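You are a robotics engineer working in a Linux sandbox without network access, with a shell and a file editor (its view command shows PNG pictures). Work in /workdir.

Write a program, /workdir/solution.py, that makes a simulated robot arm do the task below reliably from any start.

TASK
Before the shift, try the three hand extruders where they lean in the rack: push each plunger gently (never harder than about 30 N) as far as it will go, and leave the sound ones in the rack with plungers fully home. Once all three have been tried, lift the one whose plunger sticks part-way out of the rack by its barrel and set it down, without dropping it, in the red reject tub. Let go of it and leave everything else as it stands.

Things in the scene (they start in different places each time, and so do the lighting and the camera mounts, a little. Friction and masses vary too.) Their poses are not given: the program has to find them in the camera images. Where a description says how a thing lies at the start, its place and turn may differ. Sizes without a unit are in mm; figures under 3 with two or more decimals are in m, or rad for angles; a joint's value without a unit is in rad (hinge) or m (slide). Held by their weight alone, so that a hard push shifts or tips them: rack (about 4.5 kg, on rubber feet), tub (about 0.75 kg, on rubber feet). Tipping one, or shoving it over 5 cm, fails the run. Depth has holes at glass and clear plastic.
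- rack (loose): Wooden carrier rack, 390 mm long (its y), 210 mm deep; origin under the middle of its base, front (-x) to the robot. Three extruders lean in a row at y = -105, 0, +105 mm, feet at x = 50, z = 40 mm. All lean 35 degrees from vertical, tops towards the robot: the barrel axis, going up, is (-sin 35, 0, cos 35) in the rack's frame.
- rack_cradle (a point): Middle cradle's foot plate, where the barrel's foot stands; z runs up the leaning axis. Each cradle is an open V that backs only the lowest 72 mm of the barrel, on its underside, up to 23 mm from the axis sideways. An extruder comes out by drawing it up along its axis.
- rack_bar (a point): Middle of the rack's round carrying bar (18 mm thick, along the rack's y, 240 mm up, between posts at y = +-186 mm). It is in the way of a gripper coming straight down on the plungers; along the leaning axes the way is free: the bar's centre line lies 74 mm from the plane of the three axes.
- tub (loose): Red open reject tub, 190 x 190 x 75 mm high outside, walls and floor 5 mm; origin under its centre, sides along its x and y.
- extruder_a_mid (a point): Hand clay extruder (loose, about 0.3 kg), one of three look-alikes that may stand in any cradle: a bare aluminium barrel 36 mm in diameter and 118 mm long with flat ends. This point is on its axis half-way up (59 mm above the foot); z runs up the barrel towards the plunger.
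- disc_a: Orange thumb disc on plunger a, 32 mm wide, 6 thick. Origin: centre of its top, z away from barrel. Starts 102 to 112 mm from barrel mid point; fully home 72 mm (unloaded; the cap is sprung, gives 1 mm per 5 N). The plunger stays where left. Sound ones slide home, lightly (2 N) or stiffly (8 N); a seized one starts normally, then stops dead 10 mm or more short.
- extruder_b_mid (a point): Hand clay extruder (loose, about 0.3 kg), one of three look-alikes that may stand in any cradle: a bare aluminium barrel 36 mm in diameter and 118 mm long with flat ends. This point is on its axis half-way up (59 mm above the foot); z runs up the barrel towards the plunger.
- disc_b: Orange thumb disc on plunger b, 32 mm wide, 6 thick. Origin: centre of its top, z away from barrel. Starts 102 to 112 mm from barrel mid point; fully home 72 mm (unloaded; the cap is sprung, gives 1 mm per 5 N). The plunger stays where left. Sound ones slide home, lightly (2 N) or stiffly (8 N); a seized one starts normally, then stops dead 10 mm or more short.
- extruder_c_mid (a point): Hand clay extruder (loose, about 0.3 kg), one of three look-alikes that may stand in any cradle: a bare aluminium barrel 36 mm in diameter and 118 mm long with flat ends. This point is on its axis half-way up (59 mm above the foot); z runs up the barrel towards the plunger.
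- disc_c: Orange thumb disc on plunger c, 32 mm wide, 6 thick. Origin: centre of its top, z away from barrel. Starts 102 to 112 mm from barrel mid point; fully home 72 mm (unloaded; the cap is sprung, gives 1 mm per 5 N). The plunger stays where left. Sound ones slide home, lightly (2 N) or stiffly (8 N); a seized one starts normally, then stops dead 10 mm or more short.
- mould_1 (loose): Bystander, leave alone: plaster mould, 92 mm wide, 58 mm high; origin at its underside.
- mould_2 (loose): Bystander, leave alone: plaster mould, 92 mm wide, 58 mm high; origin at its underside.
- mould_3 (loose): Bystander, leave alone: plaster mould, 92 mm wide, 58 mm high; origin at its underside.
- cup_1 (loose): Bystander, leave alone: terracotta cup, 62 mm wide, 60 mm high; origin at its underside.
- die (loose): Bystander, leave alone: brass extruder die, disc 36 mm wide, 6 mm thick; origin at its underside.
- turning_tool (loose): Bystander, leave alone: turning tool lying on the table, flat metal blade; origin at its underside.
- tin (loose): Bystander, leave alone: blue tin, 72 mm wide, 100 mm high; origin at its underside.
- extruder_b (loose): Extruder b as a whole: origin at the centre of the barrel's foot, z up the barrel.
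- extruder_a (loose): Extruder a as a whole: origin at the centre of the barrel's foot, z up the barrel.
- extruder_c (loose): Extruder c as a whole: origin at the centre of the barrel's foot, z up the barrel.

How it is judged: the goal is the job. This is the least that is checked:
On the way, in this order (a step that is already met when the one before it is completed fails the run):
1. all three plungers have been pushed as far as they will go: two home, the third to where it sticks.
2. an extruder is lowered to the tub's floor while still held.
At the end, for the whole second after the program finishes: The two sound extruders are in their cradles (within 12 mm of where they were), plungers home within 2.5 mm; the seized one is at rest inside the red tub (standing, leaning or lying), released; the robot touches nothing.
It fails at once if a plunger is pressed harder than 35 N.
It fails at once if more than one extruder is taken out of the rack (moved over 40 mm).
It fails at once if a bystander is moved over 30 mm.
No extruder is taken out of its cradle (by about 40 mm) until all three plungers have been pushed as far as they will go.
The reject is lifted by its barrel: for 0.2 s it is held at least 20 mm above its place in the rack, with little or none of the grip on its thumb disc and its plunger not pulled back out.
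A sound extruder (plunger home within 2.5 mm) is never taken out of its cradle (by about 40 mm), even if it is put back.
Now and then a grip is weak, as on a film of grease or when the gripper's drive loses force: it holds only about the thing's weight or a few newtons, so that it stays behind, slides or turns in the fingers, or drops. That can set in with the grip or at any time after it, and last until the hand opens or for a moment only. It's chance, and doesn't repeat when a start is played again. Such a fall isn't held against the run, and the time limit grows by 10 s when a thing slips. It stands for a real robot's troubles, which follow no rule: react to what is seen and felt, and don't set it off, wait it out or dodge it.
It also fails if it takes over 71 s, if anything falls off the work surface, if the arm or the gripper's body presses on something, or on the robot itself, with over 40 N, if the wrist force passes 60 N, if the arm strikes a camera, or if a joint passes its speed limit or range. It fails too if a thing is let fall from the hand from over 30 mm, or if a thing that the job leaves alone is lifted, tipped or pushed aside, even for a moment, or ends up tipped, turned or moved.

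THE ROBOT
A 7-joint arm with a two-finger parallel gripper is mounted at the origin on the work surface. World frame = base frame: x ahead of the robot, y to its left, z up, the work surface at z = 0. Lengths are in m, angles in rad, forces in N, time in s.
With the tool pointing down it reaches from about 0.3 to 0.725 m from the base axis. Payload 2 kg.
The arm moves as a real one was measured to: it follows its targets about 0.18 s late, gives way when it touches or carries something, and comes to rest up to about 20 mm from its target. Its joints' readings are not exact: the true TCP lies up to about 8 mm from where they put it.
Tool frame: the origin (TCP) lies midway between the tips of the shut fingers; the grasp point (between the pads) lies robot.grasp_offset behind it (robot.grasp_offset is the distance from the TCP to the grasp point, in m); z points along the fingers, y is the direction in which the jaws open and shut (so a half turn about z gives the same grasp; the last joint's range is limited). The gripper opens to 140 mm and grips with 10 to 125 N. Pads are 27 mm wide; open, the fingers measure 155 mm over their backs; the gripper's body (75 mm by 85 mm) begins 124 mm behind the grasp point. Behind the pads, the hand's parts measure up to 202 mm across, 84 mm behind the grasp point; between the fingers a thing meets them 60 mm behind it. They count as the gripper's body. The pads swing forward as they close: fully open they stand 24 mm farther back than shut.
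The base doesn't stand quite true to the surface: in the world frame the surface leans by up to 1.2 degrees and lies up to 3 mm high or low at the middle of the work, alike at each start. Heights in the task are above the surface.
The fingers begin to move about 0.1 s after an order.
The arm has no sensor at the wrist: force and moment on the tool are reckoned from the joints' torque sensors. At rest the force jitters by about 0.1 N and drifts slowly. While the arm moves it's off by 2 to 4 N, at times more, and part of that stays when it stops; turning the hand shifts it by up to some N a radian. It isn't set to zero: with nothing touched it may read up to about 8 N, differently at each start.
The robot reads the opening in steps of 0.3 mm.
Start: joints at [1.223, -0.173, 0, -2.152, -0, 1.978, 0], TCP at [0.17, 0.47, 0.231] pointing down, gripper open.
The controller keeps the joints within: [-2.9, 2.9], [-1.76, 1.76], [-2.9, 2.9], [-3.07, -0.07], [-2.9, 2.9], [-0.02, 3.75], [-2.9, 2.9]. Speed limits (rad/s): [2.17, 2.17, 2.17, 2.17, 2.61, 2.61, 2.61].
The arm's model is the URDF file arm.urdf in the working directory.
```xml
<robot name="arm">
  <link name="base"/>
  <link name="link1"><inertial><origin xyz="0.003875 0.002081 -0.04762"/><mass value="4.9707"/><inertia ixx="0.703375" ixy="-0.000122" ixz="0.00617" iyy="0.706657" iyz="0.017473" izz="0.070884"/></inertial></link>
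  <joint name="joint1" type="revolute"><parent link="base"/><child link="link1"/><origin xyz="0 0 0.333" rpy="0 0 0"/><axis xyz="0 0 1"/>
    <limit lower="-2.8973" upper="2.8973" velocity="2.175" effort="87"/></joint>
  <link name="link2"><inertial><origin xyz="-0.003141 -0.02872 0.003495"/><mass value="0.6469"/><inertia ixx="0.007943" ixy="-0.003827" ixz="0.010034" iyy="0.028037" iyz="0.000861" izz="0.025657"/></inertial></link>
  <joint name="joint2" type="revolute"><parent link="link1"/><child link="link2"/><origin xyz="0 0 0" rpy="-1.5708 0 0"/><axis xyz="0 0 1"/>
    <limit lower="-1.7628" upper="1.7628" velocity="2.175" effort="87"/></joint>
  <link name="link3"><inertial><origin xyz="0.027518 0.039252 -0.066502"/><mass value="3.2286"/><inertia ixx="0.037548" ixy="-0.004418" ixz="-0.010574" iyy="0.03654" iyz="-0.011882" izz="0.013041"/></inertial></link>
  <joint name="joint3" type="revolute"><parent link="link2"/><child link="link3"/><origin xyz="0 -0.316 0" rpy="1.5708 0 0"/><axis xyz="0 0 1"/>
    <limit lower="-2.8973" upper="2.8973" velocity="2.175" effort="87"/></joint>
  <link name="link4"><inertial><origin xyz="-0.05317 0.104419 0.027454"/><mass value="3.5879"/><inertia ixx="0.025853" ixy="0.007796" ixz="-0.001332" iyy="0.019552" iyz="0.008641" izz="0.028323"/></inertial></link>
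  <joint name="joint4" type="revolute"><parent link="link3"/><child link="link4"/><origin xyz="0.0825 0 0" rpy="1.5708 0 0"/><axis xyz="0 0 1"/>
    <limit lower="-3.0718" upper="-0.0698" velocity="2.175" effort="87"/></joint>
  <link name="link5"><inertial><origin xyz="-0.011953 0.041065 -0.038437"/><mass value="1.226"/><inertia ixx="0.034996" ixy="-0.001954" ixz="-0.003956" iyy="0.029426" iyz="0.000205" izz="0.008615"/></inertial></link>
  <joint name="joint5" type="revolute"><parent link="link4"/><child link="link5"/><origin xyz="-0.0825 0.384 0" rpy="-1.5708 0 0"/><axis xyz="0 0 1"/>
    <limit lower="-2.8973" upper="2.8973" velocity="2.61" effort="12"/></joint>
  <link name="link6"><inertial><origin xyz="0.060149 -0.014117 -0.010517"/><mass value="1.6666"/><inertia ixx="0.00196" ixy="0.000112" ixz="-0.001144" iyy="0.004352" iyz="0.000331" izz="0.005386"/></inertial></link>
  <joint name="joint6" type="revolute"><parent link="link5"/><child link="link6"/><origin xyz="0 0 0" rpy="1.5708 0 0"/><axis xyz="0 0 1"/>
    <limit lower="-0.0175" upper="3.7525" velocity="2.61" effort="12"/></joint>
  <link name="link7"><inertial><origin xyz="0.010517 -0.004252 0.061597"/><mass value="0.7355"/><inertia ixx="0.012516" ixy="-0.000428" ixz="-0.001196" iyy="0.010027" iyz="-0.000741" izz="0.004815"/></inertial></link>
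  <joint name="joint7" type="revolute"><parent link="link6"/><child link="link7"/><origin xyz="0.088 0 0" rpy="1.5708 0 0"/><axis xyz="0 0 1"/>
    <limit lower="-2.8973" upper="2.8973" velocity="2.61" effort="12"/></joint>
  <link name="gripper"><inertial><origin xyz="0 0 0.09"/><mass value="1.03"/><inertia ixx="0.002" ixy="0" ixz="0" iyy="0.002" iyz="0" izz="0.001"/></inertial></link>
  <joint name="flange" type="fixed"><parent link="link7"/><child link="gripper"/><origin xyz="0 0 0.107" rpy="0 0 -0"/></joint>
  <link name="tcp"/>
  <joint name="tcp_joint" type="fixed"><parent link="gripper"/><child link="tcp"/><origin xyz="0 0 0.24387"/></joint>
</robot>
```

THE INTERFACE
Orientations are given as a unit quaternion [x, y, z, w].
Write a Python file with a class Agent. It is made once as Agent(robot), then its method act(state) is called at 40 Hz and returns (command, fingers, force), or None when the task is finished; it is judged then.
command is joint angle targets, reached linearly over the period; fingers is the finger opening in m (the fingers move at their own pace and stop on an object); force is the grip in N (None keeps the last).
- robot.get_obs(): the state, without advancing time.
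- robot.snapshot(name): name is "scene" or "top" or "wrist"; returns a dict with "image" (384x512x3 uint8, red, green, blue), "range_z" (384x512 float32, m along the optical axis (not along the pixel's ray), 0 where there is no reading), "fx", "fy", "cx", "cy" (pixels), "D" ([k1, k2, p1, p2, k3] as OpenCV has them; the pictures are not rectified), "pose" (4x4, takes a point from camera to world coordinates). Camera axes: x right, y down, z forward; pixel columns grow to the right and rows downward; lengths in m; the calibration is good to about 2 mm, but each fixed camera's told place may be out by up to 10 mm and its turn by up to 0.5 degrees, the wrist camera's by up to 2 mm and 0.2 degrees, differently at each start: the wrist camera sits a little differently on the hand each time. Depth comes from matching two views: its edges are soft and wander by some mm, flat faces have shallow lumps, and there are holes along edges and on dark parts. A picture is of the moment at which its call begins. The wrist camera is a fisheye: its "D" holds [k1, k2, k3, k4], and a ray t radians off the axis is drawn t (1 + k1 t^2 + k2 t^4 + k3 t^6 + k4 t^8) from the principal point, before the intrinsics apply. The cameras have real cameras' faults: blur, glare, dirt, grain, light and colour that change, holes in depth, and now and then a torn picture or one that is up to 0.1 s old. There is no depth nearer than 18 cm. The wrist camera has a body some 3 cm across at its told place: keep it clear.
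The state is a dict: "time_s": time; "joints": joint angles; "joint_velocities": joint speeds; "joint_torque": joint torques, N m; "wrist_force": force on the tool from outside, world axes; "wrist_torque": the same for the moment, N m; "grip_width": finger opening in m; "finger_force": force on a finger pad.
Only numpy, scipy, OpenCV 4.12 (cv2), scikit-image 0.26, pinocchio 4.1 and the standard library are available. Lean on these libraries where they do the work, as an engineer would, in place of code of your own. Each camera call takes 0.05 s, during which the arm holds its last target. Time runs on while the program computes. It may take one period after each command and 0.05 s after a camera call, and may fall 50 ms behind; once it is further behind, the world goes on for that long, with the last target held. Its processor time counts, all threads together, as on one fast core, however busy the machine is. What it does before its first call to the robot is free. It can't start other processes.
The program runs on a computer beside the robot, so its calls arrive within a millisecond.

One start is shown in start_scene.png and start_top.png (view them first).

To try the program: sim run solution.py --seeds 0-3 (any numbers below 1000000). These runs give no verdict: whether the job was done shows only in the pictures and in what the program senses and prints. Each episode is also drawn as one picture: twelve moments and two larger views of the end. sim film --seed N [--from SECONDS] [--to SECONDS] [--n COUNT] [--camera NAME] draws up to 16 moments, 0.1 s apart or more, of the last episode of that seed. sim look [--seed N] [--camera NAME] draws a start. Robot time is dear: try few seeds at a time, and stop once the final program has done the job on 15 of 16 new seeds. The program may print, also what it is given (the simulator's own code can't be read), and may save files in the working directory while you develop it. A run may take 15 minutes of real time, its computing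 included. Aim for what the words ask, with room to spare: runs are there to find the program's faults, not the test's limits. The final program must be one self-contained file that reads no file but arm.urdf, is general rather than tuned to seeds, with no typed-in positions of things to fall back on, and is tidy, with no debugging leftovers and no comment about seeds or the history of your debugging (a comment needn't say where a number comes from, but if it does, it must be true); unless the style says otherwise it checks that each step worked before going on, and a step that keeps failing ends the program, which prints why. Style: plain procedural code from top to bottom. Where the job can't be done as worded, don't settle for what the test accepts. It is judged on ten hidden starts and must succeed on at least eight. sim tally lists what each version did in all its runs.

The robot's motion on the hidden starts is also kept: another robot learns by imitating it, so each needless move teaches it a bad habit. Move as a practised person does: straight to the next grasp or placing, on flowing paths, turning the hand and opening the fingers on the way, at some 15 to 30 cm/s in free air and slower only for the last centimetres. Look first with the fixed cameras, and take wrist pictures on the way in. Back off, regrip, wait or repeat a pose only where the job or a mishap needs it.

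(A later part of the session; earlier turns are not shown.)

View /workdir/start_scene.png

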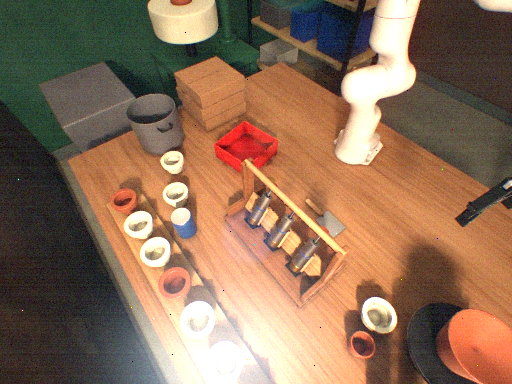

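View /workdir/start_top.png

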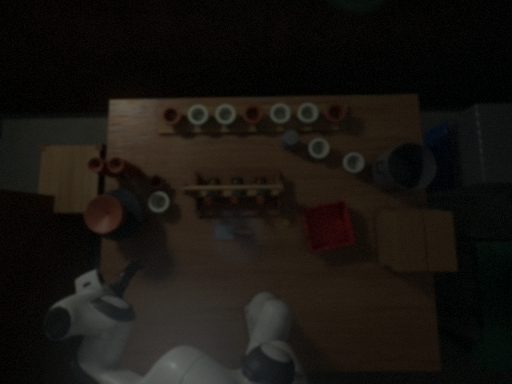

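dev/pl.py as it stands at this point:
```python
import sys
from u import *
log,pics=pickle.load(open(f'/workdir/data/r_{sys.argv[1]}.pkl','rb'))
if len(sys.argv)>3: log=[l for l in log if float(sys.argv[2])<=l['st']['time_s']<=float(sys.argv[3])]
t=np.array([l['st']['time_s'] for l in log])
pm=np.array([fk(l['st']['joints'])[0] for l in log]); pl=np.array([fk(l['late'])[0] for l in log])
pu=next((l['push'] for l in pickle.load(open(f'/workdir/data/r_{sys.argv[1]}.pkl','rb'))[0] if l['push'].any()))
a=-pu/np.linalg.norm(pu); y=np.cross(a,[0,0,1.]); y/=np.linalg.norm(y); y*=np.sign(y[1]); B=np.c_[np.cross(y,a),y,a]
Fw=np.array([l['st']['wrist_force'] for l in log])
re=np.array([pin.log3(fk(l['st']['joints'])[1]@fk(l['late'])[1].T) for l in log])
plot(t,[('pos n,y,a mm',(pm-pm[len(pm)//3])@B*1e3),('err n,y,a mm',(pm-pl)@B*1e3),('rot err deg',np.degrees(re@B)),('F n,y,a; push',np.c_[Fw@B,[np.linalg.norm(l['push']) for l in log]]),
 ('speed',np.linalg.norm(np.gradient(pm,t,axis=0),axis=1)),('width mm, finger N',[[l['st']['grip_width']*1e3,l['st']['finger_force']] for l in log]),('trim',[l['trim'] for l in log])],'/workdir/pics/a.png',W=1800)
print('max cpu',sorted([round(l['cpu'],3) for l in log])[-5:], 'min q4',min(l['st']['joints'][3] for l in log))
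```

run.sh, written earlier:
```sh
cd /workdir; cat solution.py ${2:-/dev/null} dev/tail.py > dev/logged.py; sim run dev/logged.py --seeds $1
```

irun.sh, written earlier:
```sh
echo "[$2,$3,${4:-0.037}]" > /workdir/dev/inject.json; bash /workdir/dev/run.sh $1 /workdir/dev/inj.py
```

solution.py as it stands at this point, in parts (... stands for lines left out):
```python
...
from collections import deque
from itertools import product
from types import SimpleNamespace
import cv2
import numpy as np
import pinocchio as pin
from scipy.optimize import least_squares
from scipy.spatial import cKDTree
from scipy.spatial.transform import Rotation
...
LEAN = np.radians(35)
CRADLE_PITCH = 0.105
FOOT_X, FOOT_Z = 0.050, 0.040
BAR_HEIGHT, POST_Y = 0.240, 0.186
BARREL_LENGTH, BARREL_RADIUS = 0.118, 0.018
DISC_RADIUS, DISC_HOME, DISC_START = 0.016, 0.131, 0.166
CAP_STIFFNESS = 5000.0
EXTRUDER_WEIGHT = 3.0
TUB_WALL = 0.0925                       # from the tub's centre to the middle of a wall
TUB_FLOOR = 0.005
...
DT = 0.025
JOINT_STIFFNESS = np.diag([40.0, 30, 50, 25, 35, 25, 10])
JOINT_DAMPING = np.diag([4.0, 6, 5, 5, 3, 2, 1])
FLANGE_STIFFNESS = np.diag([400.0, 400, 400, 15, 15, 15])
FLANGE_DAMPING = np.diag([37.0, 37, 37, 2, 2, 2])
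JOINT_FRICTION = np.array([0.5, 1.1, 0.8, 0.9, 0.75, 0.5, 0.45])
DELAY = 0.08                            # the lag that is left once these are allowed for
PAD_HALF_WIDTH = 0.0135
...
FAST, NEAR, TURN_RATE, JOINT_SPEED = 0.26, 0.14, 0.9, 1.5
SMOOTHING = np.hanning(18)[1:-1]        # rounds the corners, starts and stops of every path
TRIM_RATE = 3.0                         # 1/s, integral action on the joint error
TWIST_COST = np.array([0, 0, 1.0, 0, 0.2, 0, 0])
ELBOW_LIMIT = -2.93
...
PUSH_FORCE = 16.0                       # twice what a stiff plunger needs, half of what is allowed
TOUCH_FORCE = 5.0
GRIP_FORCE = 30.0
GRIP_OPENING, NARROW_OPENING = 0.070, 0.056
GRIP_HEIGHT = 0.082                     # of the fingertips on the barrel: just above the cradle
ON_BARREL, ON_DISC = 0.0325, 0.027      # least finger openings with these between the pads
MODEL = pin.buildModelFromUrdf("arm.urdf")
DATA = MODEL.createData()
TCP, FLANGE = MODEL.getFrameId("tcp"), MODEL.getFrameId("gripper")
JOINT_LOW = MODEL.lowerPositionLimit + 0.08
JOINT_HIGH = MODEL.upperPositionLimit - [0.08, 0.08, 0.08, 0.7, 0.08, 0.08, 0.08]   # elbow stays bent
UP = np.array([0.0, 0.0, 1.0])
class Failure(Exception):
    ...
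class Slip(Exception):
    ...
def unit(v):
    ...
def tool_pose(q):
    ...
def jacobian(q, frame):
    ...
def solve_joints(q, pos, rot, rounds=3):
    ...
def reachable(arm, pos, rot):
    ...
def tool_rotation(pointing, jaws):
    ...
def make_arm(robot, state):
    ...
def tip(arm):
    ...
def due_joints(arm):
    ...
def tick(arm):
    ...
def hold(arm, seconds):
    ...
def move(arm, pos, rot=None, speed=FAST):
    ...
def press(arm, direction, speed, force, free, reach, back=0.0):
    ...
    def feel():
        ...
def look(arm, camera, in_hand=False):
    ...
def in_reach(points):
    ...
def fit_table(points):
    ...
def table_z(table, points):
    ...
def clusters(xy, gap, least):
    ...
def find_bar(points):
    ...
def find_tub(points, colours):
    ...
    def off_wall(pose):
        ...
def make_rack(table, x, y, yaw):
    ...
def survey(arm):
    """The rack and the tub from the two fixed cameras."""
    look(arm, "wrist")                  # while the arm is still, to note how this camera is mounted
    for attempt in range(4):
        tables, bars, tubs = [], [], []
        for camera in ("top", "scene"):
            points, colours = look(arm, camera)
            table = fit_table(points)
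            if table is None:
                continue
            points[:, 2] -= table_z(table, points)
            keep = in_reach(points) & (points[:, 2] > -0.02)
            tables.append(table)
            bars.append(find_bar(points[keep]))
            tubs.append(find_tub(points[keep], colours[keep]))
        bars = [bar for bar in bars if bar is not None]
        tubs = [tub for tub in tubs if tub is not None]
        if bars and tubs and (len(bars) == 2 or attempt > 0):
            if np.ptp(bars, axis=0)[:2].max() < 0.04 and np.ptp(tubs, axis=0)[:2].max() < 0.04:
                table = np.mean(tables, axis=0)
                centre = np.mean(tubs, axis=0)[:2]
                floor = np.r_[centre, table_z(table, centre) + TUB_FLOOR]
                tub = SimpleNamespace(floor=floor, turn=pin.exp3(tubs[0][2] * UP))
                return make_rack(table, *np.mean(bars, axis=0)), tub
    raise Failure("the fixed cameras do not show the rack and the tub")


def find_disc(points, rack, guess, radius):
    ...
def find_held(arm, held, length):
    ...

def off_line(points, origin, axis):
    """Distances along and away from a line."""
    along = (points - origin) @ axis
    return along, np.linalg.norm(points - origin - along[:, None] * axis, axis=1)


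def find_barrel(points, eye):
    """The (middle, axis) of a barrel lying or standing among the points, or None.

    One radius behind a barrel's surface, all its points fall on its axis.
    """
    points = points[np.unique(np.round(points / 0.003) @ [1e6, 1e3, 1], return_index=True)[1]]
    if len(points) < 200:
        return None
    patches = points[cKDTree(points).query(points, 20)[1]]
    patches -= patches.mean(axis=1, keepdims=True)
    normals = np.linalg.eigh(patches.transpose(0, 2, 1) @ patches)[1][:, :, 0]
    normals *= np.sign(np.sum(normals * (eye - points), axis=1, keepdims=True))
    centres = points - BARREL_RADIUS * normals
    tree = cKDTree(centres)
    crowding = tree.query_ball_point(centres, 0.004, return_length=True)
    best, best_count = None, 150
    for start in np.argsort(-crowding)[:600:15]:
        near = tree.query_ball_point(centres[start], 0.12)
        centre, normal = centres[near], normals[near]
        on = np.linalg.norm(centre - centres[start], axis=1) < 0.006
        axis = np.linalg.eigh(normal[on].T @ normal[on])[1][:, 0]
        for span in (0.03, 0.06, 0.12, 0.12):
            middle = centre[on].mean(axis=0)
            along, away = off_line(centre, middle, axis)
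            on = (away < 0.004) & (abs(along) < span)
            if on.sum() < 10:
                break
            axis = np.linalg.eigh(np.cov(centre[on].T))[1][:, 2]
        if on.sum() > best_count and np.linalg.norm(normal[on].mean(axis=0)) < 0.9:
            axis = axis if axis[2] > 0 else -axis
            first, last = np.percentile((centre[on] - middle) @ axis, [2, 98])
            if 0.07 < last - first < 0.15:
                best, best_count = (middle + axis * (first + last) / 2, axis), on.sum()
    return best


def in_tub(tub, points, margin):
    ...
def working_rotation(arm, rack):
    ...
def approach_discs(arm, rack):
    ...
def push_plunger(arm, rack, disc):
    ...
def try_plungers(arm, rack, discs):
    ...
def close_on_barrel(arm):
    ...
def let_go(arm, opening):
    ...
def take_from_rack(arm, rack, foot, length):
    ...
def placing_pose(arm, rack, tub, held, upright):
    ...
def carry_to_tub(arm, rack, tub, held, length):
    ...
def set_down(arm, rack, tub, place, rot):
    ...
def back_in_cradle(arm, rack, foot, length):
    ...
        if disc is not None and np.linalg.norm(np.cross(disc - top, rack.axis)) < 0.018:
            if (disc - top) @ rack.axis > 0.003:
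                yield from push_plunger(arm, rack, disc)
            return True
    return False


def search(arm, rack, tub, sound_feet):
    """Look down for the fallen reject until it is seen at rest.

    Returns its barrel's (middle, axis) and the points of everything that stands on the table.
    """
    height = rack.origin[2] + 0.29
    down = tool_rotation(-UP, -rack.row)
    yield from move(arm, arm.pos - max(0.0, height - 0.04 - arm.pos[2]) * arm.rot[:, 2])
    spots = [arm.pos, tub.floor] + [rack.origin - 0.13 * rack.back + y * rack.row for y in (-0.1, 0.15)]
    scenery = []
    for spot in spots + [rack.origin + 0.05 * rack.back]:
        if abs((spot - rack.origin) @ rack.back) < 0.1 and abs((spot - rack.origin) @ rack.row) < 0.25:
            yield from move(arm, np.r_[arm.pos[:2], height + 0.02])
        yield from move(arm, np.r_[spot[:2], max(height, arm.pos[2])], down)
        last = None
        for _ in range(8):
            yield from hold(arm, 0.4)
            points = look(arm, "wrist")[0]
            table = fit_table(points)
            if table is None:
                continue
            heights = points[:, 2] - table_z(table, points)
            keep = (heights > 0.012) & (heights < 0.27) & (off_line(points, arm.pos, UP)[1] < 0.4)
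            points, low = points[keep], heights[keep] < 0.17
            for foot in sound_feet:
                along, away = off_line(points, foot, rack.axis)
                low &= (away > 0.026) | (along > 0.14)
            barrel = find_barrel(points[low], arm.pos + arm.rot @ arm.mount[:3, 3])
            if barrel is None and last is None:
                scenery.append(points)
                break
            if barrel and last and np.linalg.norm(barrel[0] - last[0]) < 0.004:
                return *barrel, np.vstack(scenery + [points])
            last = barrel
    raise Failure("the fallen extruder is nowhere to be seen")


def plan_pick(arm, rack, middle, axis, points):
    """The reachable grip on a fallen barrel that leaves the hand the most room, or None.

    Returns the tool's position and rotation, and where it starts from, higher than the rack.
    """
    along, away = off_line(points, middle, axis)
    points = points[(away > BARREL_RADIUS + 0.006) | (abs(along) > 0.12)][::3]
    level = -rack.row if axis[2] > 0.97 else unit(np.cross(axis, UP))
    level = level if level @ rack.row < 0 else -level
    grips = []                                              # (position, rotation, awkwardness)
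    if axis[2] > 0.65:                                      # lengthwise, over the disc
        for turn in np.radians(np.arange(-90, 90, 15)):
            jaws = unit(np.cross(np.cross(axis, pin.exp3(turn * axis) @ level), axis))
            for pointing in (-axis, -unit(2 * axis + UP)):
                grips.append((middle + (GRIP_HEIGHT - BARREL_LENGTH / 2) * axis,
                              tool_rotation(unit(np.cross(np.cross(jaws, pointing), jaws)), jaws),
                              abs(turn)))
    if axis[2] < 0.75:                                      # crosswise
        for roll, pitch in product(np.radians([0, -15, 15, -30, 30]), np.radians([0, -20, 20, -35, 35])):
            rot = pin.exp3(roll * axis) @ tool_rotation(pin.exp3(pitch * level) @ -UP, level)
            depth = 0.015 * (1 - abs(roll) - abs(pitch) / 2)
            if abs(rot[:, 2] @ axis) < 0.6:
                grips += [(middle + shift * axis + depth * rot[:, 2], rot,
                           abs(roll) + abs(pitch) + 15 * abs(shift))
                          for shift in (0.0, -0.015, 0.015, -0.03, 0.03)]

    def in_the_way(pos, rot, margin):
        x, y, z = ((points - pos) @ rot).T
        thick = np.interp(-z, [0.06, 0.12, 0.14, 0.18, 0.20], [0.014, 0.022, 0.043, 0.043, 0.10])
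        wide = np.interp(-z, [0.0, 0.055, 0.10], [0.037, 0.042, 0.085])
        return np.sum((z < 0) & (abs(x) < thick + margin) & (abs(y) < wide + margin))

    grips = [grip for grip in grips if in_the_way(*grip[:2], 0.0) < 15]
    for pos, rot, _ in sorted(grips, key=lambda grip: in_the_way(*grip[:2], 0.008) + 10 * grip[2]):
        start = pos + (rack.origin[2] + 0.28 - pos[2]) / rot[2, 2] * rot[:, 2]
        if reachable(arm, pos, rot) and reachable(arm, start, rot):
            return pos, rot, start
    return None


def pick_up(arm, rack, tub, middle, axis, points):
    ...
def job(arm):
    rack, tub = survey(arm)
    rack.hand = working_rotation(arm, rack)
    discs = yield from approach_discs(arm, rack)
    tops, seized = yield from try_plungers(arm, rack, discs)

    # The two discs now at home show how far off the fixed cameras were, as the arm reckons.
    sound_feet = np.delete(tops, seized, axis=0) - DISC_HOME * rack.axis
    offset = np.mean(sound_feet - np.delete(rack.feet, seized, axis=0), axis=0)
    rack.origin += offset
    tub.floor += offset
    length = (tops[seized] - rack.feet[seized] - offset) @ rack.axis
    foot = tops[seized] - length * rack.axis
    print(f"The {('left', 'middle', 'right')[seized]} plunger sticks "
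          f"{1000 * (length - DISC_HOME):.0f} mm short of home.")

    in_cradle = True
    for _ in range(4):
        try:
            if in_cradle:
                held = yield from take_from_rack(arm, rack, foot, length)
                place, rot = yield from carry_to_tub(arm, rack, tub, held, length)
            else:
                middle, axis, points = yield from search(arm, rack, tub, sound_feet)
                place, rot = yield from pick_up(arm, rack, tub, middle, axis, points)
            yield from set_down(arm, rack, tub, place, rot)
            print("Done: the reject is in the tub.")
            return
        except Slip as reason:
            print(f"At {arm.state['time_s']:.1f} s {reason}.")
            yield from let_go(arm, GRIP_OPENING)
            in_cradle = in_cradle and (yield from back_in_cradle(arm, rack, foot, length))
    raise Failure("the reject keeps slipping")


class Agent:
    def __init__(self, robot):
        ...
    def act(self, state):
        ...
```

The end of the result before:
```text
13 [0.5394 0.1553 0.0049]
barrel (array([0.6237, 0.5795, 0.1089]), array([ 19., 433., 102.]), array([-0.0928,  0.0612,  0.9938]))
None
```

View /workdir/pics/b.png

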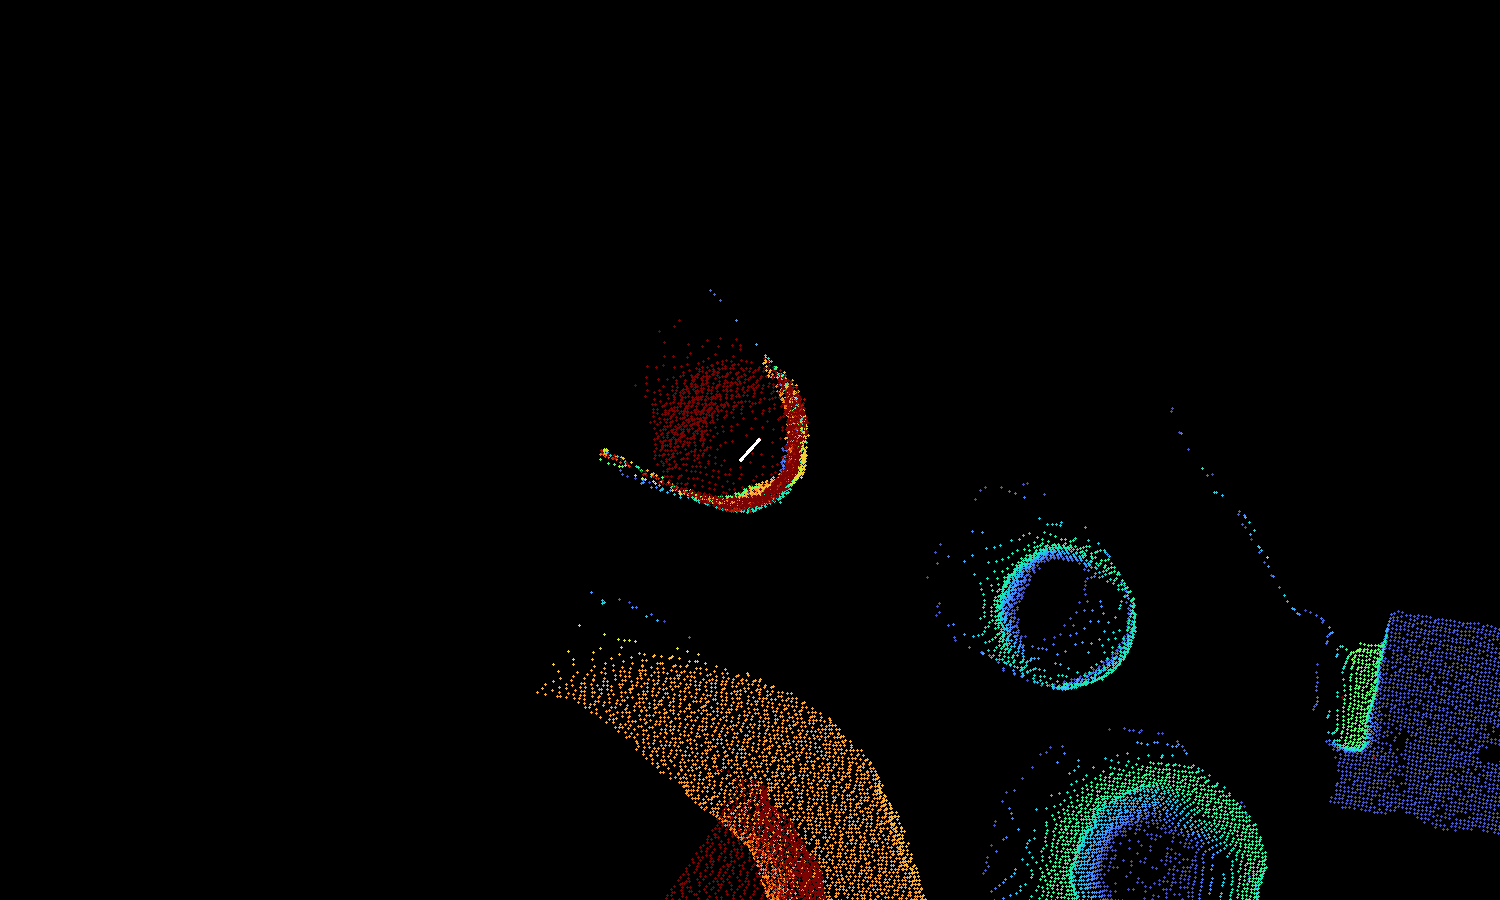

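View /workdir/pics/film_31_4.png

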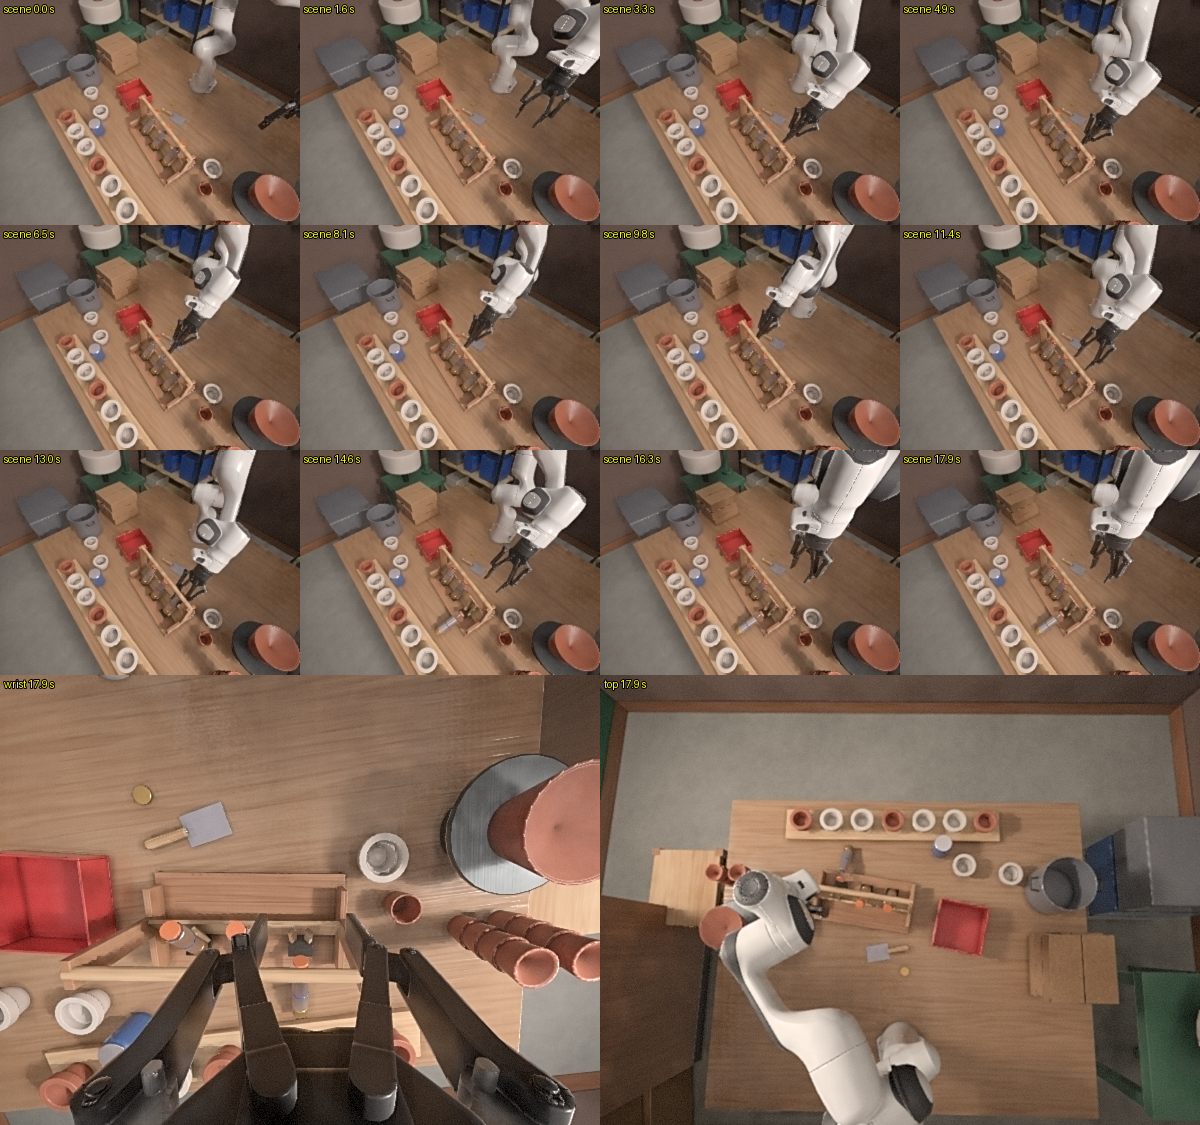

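```bash
cd /workdir; cat > dev/ed5.py <<'E'
s=open('solution.py').read()
def between(a,b,new):
    global s
    i=s.index(a); j=s.index(b,i); s=s[:i]+new+s[j:]
def rep(a,b):
    global s
    assert a in s,a; s=s.replace(a,b)
rep('"""The rack and the tub from the two fixed cameras."""','"""The rack, the tub and all points lower than the rack\'s bar, from the two fixed cameras."""')
rep("tables, bars, tubs = [], [], []","tables, bars, tubs, scene = [], [], [], []")
rep("            points[:, 2] -= table_z(table, points)\n","            scene.append(points[abs(points[:, 2] - 0.08) < 0.12])\n            points[:, 2] -= table_z(table, points)\n")
rep("*np.mean(bars, axis=0)), tub\n","*np.mean(bars, axis=0)), tub, np.vstack(scene)\n")
rep('''def find_barrel(points, eye):
    """The (middle, axis) of a barrel lying or standing among the points, or None.
''','''def was_free(scene, middle, axis):
    """Whether the earlier points `scene` show nothing standing where this barrel is."""
    free = 0
    for along in np.linspace(-0.04, 0.04, 5):
        spot = middle + along * axis
        under = scene[np.linalg.norm(scene[:, :2] - spot[:2], axis=1) < 0.008, 2]
        free += len(under) > 0 and np.percentile(under, 70) < spot[2]
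    return free >= 3


def find_barrel(points, eye, scene):
    """The (middle, axis) of a barrel among the points that was not in `scene`, or None.
''')
rep('''            if 0.07 < last - first < 0.15:
                best, best_count = (middle + axis * (first + last) / 2, axis), on.sum()
''','''            middle = middle + axis * (first + last) / 2
            if 0.07 < last - first < 0.15 and was_free(scene, middle, axis):
                best, best_count = (middle, axis), on.sum()
''')
between("def search","def plan_pick",'''def search(arm, rack, tub, scene):
    """Look down for the fallen reject, nearest places first, until it is seen at rest.

    Returns its barrel's (middle, axis) and the points of everything seen standing on the table.
    """
    height = rack.origin[2] + 0.31
    down = tool_rotation(-UP, -rack.row)
    side = np.clip((arm.pos - rack.origin) @ rack.row, -CRADLE_PITCH, CRADLE_PITCH)
    yield from move(arm, arm.pos - max(0.0, height - 0.05 - arm.pos[2]) * arm.rot[:, 2])
    views = [(arm.pos, down), (tub.floor, down),
             (rack.origin - 0.12 * rack.back - 0.15 * rack.row, down),
             (rack.origin - 0.12 * rack.back + 0.15 * rack.row, down),
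             (rack.origin + 0.06 * rack.back + side * rack.row, pin.exp3(-0.4 * rack.row) @ down)]
    standing = []
    for spot, rot in sorted(views, key=lambda view: np.linalg.norm((view[0] - arm.pos)[:2])):
        yield from move(arm, np.r_[spot[:2], height], rot)
        last = None
        for _ in range(8):
            yield from hold(arm, 0.45)
            points = look(arm, "wrist")[0]
            table = fit_table(points)
            if table is None:
                continue
            heights = points[:, 2] - table_z(table, points)
            keep = (heights > 0.012) & (heights < 0.27) & (off_line(points, arm.pos, UP)[1] < 0.4)
            eye = arm.pos + arm.rot @ arm.mount[:3, 3]
            barrel = find_barrel(points[keep & (heights < 0.17)], eye, scene)
            if barrel and last and np.linalg.norm(barrel[0] - last[0]) < 0.004:
                return *barrel, np.vstack(standing + [points[keep]])
            if not barrel and not last:
                standing.append(points[keep])
                break
            last = barrel
    raise Failure("the fallen extruder is nowhere to be seen")


''')
rep("rack, tub = survey(arm)","rack, tub, scene = survey(arm)")
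rep("search(arm, rack, tub, sound_feet)","search(arm, rack, tub, scene)")
rep("    foot = tops[seized] - length * rack.axis\n","    foot = tops[seized] - length * rack.axis\n    scene += offset\n    scene[off_line(scene, foot, rack.axis)[1] < 0.03, 2] = rack.origin[2]    # its place will be free\n")
open('solution.py','w').write(s)
E
python dev/ed5.py; bash dev/irun.sh 4 0.4 0.075;  bash dev/irun.sh 7 2.6 0.4; bash dev/irun.sh 8 0.85 0.4
```

```text
seed 4: ran (31.39 s, 1.79 s of it while the program computed)
  peaks (forces smoothed over 0.04 s; joint_speed as a share of its limit): {'wrist_N': 19.67, 'joint_speed': 0.65}
  printed:
    The left plunger sticks 12 mm short of home.
    grip at 12.6 inject 0.4 0.075
    At 13.3 s the barrel slipped from the fingers.
    Done: the reject is in the tub.
    log 33563
seed 4 drawn, picture: /workdir/pics/film_33_4.png
1 run
seed 7: ran (17.4 s)
  peaks (forces smoothed over 0.04 s; joint_speed as a share of its limit): {'wrist_N': 19.88, 'joint_speed': 0.63}
  printed:
    The right plunger sticks 12 mm short of home.
    grip at 11.775 inject 2.6 0.4
    Done: the reject is in the tub.
    log 83881
seed 7 drawn, picture: /workdir/pics/film_34_7.png
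1 run
seed 8: ran (26.87 s, 0.5 s of it while the program computed)
  peaks (forces smoothed over 0.04 s; joint_speed as a share of its limit): {'wrist_N': 19.37, 'joint_speed': 0.66}
  printed:
    The middle plunger sticks 12 mm short of home.
    grip at 11.85 inject 0.85 0.4
    At 13.2 s the barrel slipped from the fingers.
    Done: the reject is in the tub.
    log 87365
seed 8 drawn, picture: /workdir/pics/film_35_8.png
1 run
```

View /workdir/pics/film_33_4.png

View /workdir/pics/film_34_7.png

View /workdir/pics/film_35_8.png

```bash
cd /workdir/dev; python pl.py 83881
```

View /workdir/pics/a.png

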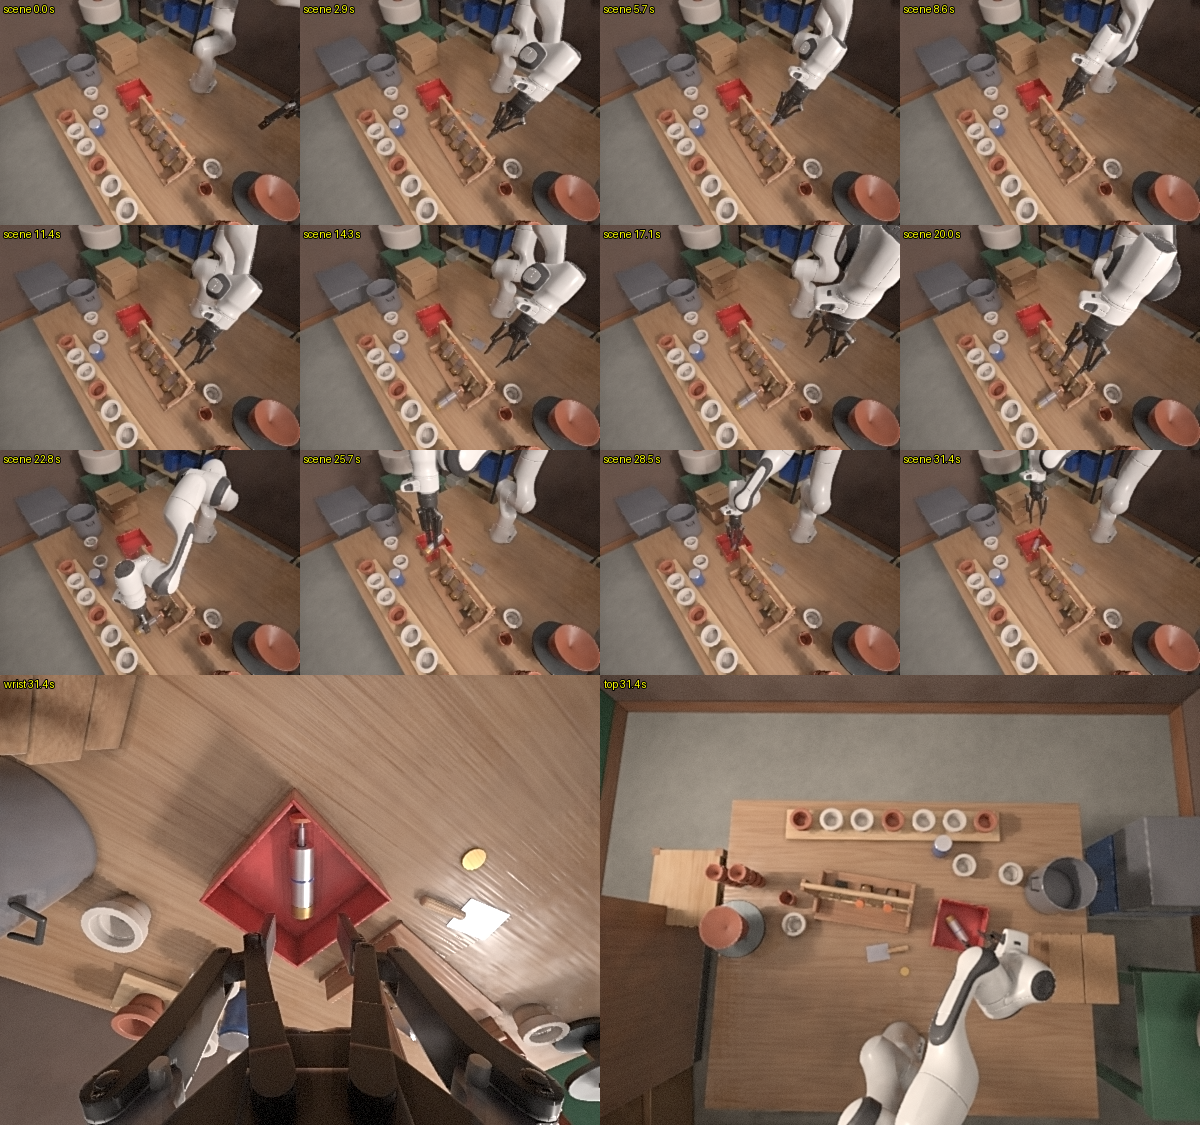

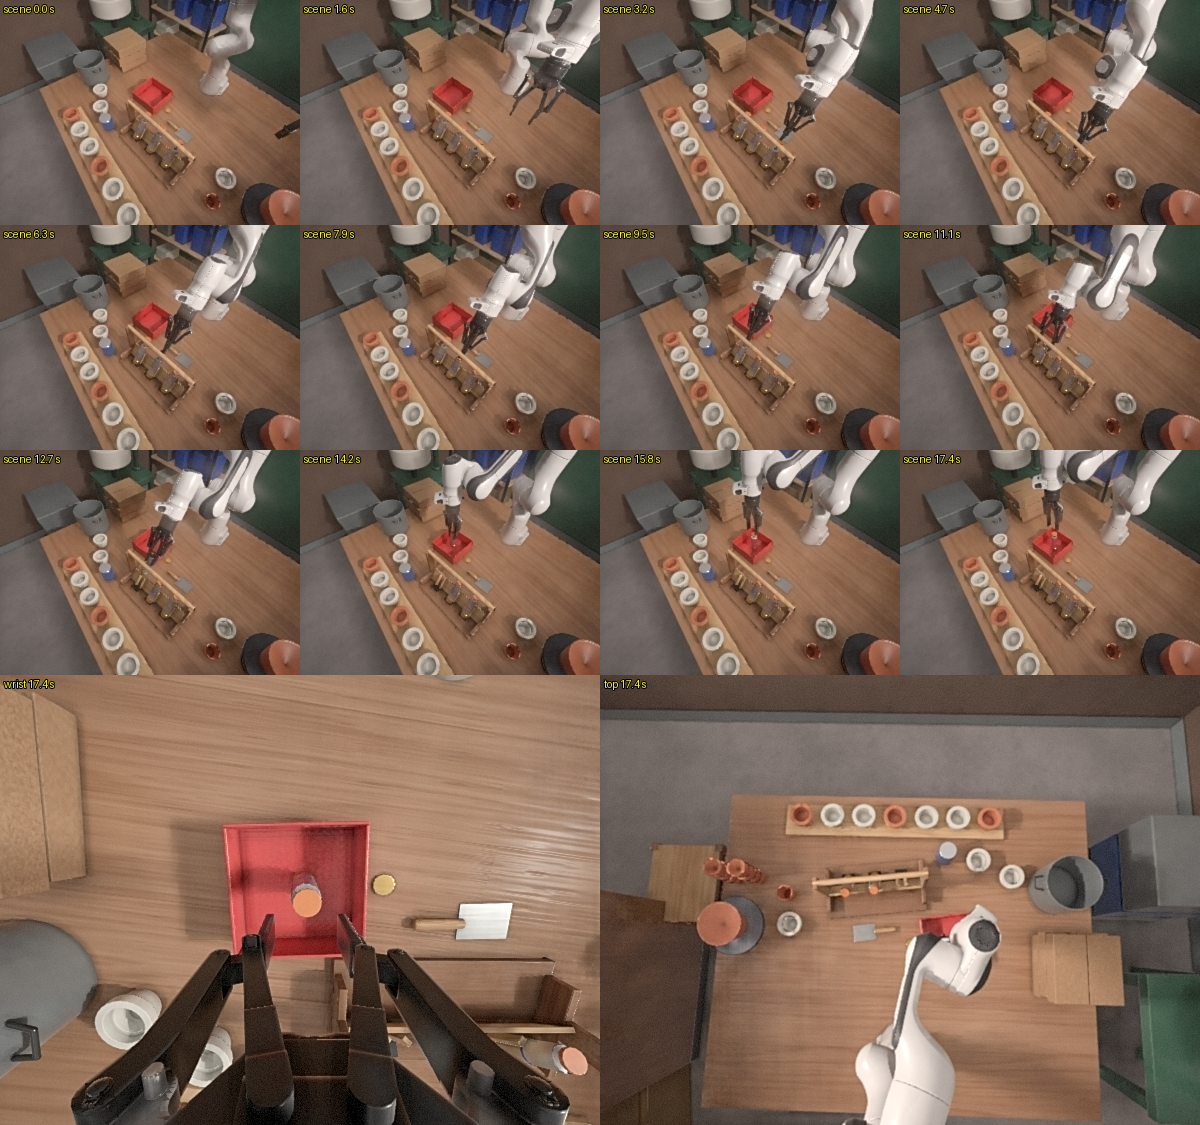

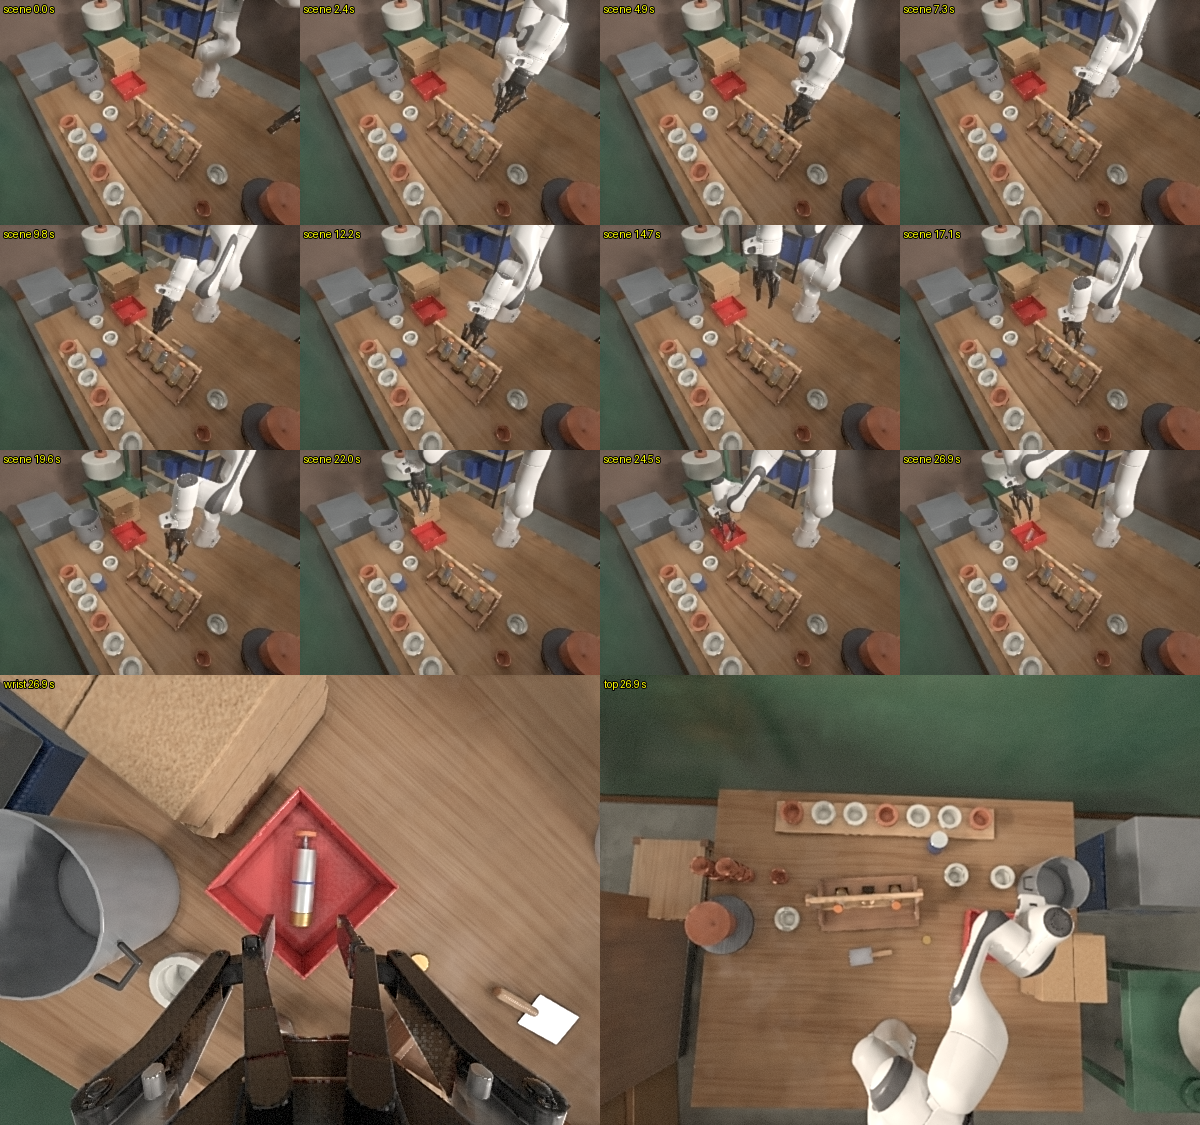

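```text
max cpu [0.012, 0.013, 0.013, 0.018, 0.141] min q4 -2.7995014968397034
```

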